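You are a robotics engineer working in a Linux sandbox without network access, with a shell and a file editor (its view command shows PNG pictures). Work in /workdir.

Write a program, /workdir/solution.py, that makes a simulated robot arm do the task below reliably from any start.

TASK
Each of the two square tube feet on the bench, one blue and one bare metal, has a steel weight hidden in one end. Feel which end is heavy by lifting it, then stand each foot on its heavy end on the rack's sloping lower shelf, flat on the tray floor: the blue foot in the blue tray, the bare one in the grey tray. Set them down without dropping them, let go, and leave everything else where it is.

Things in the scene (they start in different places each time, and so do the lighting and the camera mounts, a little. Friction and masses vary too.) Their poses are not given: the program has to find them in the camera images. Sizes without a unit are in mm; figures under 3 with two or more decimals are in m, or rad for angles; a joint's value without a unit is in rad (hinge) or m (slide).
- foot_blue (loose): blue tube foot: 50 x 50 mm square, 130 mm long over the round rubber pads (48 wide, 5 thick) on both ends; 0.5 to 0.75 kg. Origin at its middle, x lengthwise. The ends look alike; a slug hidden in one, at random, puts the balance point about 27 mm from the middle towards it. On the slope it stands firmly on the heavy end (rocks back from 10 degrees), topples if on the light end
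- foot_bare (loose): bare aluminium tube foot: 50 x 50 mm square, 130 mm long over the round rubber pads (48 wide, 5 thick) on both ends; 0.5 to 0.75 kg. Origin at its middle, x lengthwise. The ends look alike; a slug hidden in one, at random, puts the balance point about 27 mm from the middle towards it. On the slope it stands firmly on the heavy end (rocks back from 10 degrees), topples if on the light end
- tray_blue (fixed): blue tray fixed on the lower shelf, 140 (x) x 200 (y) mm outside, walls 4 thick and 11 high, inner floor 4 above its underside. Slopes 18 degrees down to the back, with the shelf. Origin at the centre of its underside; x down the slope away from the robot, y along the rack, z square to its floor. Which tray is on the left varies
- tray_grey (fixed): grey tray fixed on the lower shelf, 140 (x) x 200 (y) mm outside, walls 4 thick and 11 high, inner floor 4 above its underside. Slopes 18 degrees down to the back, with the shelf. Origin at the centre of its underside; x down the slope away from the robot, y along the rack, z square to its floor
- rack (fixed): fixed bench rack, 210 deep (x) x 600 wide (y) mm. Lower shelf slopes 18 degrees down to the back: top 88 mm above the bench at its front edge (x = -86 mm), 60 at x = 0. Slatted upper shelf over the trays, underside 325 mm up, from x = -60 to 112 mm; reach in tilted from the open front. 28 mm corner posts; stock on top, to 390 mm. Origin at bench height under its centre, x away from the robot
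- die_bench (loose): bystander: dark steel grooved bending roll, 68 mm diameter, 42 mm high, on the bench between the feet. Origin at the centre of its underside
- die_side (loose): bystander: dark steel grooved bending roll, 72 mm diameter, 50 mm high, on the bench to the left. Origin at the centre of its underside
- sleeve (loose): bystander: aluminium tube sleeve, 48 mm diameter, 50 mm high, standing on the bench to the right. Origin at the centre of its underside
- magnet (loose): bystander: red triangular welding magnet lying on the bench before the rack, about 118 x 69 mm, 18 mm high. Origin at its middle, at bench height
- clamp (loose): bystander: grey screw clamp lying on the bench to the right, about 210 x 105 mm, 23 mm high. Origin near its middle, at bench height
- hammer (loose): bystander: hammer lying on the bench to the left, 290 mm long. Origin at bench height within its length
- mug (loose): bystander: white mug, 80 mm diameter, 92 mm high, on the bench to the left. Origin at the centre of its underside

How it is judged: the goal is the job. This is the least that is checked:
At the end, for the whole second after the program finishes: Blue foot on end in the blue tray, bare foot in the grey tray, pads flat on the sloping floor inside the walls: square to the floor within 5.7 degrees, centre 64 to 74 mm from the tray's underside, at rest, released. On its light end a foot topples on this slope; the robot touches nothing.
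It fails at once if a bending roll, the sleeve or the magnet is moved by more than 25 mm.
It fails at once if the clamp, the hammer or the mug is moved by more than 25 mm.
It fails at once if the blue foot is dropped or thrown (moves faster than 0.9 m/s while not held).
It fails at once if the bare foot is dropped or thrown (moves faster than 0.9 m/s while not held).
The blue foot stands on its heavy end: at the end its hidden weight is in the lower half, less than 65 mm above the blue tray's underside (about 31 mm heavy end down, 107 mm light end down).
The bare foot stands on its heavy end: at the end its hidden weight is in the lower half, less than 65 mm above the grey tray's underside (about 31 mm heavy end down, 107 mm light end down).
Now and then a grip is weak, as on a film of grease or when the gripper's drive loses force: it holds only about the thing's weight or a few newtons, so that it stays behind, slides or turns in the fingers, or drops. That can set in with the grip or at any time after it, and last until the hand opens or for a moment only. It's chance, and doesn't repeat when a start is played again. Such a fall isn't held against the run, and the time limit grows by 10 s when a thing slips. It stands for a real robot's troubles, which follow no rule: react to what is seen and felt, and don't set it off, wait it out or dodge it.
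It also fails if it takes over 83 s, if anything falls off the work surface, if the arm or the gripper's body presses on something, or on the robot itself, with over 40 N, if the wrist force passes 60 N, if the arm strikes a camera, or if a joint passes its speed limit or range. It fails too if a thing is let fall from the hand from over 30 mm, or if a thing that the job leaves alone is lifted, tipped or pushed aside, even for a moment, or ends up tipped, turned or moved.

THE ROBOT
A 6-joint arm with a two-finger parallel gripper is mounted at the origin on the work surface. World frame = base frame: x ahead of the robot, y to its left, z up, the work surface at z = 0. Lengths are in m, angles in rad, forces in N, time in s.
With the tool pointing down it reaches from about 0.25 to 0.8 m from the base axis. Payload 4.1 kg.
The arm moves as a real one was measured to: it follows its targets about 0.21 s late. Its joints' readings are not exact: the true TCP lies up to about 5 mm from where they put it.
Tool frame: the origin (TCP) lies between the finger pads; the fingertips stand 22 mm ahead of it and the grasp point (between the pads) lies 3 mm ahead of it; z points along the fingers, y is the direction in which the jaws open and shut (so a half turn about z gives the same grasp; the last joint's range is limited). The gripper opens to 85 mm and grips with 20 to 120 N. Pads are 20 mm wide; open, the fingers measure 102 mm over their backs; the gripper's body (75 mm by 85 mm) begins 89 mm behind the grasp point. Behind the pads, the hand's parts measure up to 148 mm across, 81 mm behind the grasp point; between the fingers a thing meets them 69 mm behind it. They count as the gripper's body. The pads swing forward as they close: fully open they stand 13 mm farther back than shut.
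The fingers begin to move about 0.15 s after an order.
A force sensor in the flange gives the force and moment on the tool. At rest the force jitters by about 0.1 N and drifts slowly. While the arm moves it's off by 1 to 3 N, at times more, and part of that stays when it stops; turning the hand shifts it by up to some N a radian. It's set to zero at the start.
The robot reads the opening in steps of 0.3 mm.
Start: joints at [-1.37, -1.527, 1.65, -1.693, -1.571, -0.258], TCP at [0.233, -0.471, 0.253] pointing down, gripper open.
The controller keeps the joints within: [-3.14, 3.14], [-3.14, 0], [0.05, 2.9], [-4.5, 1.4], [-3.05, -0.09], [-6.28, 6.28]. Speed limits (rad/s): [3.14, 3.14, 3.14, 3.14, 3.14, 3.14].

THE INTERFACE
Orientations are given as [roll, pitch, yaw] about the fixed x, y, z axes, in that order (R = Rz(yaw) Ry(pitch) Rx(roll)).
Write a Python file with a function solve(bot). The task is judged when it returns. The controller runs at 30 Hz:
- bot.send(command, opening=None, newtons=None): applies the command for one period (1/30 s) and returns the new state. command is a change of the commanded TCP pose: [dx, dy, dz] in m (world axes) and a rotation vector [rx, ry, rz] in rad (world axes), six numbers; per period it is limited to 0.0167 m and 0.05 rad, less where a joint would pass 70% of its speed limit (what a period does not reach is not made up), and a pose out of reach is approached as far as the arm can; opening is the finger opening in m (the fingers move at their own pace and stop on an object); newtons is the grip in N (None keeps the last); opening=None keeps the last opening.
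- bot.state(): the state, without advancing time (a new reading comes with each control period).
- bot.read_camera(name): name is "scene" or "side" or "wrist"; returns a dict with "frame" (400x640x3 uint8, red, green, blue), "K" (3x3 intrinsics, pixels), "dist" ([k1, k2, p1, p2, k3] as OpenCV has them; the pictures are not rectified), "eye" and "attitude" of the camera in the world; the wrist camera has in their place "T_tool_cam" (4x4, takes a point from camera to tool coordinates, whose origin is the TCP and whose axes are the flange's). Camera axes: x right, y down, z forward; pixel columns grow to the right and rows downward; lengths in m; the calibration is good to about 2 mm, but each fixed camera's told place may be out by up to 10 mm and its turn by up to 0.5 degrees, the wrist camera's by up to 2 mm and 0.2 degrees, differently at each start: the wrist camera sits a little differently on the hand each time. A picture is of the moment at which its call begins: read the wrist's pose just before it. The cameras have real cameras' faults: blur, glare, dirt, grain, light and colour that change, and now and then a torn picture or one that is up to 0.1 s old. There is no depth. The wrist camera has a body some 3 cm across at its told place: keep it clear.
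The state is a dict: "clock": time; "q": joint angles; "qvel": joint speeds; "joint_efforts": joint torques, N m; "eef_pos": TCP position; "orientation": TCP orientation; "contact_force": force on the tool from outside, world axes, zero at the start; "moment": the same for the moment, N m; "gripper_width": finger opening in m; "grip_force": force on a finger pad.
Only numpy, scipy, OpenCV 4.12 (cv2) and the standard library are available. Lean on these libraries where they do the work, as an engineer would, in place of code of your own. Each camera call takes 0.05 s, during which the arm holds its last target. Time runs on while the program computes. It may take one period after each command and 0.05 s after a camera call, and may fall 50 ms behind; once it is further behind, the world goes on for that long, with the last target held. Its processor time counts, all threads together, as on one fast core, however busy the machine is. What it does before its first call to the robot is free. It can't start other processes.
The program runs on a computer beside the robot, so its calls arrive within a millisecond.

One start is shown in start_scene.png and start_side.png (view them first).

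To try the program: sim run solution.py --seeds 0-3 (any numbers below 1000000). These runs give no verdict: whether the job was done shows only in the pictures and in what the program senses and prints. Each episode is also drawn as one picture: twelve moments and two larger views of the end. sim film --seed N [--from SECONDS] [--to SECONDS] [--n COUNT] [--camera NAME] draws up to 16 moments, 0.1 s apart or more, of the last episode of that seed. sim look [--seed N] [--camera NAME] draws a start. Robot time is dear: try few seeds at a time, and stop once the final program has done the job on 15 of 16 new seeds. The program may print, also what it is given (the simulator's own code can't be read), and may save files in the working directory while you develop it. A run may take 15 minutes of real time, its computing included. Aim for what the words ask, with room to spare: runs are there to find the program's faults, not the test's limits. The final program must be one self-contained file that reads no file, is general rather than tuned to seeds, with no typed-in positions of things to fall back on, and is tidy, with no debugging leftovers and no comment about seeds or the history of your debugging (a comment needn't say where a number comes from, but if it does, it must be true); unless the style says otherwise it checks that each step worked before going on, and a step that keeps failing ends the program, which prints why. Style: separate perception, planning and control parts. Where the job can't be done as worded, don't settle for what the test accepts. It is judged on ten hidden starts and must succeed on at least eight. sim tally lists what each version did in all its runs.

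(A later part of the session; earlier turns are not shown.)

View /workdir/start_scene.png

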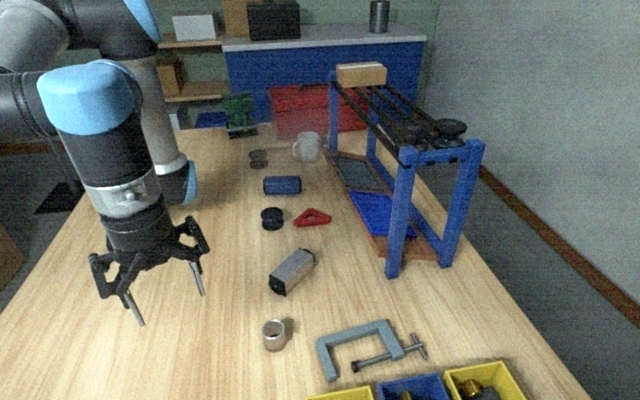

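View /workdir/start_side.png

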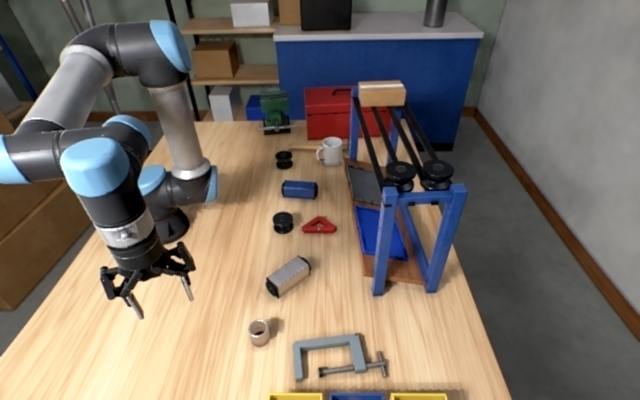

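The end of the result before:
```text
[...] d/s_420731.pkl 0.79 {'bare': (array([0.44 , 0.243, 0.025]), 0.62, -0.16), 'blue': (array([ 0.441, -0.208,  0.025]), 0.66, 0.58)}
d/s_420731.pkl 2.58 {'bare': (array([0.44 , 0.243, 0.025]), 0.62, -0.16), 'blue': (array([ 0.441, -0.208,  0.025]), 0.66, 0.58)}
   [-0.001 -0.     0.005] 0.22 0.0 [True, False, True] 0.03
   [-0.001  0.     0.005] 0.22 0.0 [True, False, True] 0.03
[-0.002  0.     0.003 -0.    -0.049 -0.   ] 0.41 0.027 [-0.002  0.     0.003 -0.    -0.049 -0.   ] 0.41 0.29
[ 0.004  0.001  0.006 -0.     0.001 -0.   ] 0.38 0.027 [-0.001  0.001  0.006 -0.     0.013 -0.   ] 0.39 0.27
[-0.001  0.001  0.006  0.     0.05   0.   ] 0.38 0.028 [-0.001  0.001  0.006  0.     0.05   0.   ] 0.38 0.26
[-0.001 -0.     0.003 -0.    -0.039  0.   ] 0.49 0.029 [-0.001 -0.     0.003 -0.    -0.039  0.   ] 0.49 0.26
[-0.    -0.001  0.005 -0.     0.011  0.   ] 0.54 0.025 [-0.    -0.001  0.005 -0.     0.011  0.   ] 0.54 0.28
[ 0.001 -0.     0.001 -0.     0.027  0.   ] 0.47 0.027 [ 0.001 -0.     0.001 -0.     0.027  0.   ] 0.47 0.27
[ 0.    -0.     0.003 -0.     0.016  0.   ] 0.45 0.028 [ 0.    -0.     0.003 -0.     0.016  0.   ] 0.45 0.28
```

```bash
cd /workdir; sim run dev.py --seeds 2-5
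```

```text
seed 2: ran (39.43 s, 0.92 s of it while the program computed)
  peaks (forces smoothed over 0.04 s; joint_speed as a share of its limit): {'wrist_N': 22.95, 'joint_speed': 0.57}
  printed:
    [  5.7 s] bare foot seen at [ 0.438 -0.238  0.025]
    [  5.7 s] blue foot seen at [0.443 0.214 0.025]
    [ 10.3 s] blue foot weighs 6.1 N and balances -28 mm from its middle
    [ 15.3 s] blue foot weighs 5.4 N and balances +29 mm from its middle
    [ 18.2 s] blue foot: the foot moved in the fingers
    [ 22.1 s] blue foot stands in its tray
    [ 26.6 s] bare foot weighs 6.7 N and balances -27 mm from its middle
    [ 31.6 s] bare foot weighs 6.6 N and balances +21 mm from its middle
    [ 37.9 s] bare foot stands in its tray
    [ 37.9 s] both feet stand on their heavy ends in their trays
    log 1086820
seed 3: ran (50.11 s, 3.12 s of it while the program computed)
  peaks (forces smoothed over 0.04 s; joint_speed as a share of its limit): {'wrist_N': 29.74, 'joint_speed': 0.6}
  printed:
    [  6.1 s] bare foot seen at [0.44  0.244 0.025]
    [  6.1 s] blue foot seen at [ 0.441 -0.208  0.025]
    [ 10.7 s] bare foot weighs 6.1 N and balances -27 mm from its middle
    [ 15.7 s] bare foot weighs 5.8 N and balances +25 mm from its middle
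    [ 21.6 s] bare foot stands in its tray
    [ 26.4 s] blue foot weighs 7.1 N and balances +28 mm from its middle
    [ 29.3 s] blue foot: the foot moved in the fingers
    [ 31.2 s] tipping the foot by 6 degrees to set it square
    [ 33.4 s] tipping the foot by 6 degrees to set it square
    [ 35.4 s] tipping the foot by 9 degrees to set it square
    [ 39.7 s] blue foot: it is not seen standing in its tray
    [ 47.3 s] bare foot seen at [0.701 0.084 0.13 ]
    [ 47.3 s] blue foot seen at [ 0.685 -0.237  0.094]
    [ 47.3 s] stopped: the foot lies where the hand cannot get at it
    log 874368
seed 4: ran (68.73 s, 1.57 s of it while the program computed)
  peaks (forces smoothed over 0.04 s; joint_speed as a share of its limit): {'wrist_N': 29.34, 'joint_speed': 0.57}
  printed:
    [  5.9 s] bare foot seen at [ 0.454 -0.256  0.025]
    [  5.9 s] blue foot seen at [0.451 0.264 0.025]
    [ 10.7 s] blue foot weighs 6.1 N and balances -27 mm from its middle
    [ 15.7 s] blue foot weighs 5.5 N and balances +27 mm from its middle
    [ 18.6 s] blue foot: the foot moved in the fingers
    [ 22.8 s] blue foot stands in its tray
    [ 27.6 s] bare foot weighs 6.2 N and balances +25 mm from its middle
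    [ 29.4 s] bare foot: the foot moved in the fingers
    [ 36.3 s] bare foot put down on the bench
    [ 41.4 s] bare foot slipped as it was lifted
    [ 47.3 s] bare foot weighs 6.7 N and balances +19 mm from its middle
    [ 49.1 s] bare foot: the foot moved in the fingers
    [ 55.4 s] bare foot put down on the bench
    [ 60.8 s] bare foot weighs 6.5 N and balances +20 mm from its middle
    [ 67.3 s] bare foot stands in its tray
    [ 67.3 s] both feet stand on their heavy ends in their trays
    log 1123916
seed 5: ran (39.27 s, 1.48 s of it while the program computed)
  peaks (forces smoothed over 0.04 s; joint_speed as a share of its limit): {'wrist_N': 28.53, 'joint_speed': 0.57}
  printed:
    [  6.0 s] bare foot seen at [0.462 0.256 0.025]
    [  6.0 s] blue foot seen at [ 0.433 -0.212  0.025]
    [ 11.0 s] bare foot weighs 6.4 N and balances -30 mm from its middle
    [ 16.0 s] bare foot weighs 6.0 N and balances +29 mm from its middle
    [ 22.1 s] bare foot stands in its tray
    [ 26.5 s] blue foot weighs 6.7 N and balances -28 mm from its middle
    [ 31.5 s] blue foot weighs 6.8 N and balances +28 mm from its middle
    [ 37.8 s] blue foot stands in its tray
    [ 37.8 s] both feet stand on their heavy ends in their trays
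    log 712461
seed 2 drawn, picture: /workdir/pics/film_14_2.png
seed 3 drawn, picture: /workdir/pics/film_14_3.png
seed 4 drawn, picture: /workdir/pics/film_14_4.png
seed 5 drawn, picture: /workdir/pics/film_14_5.png
4 run
```

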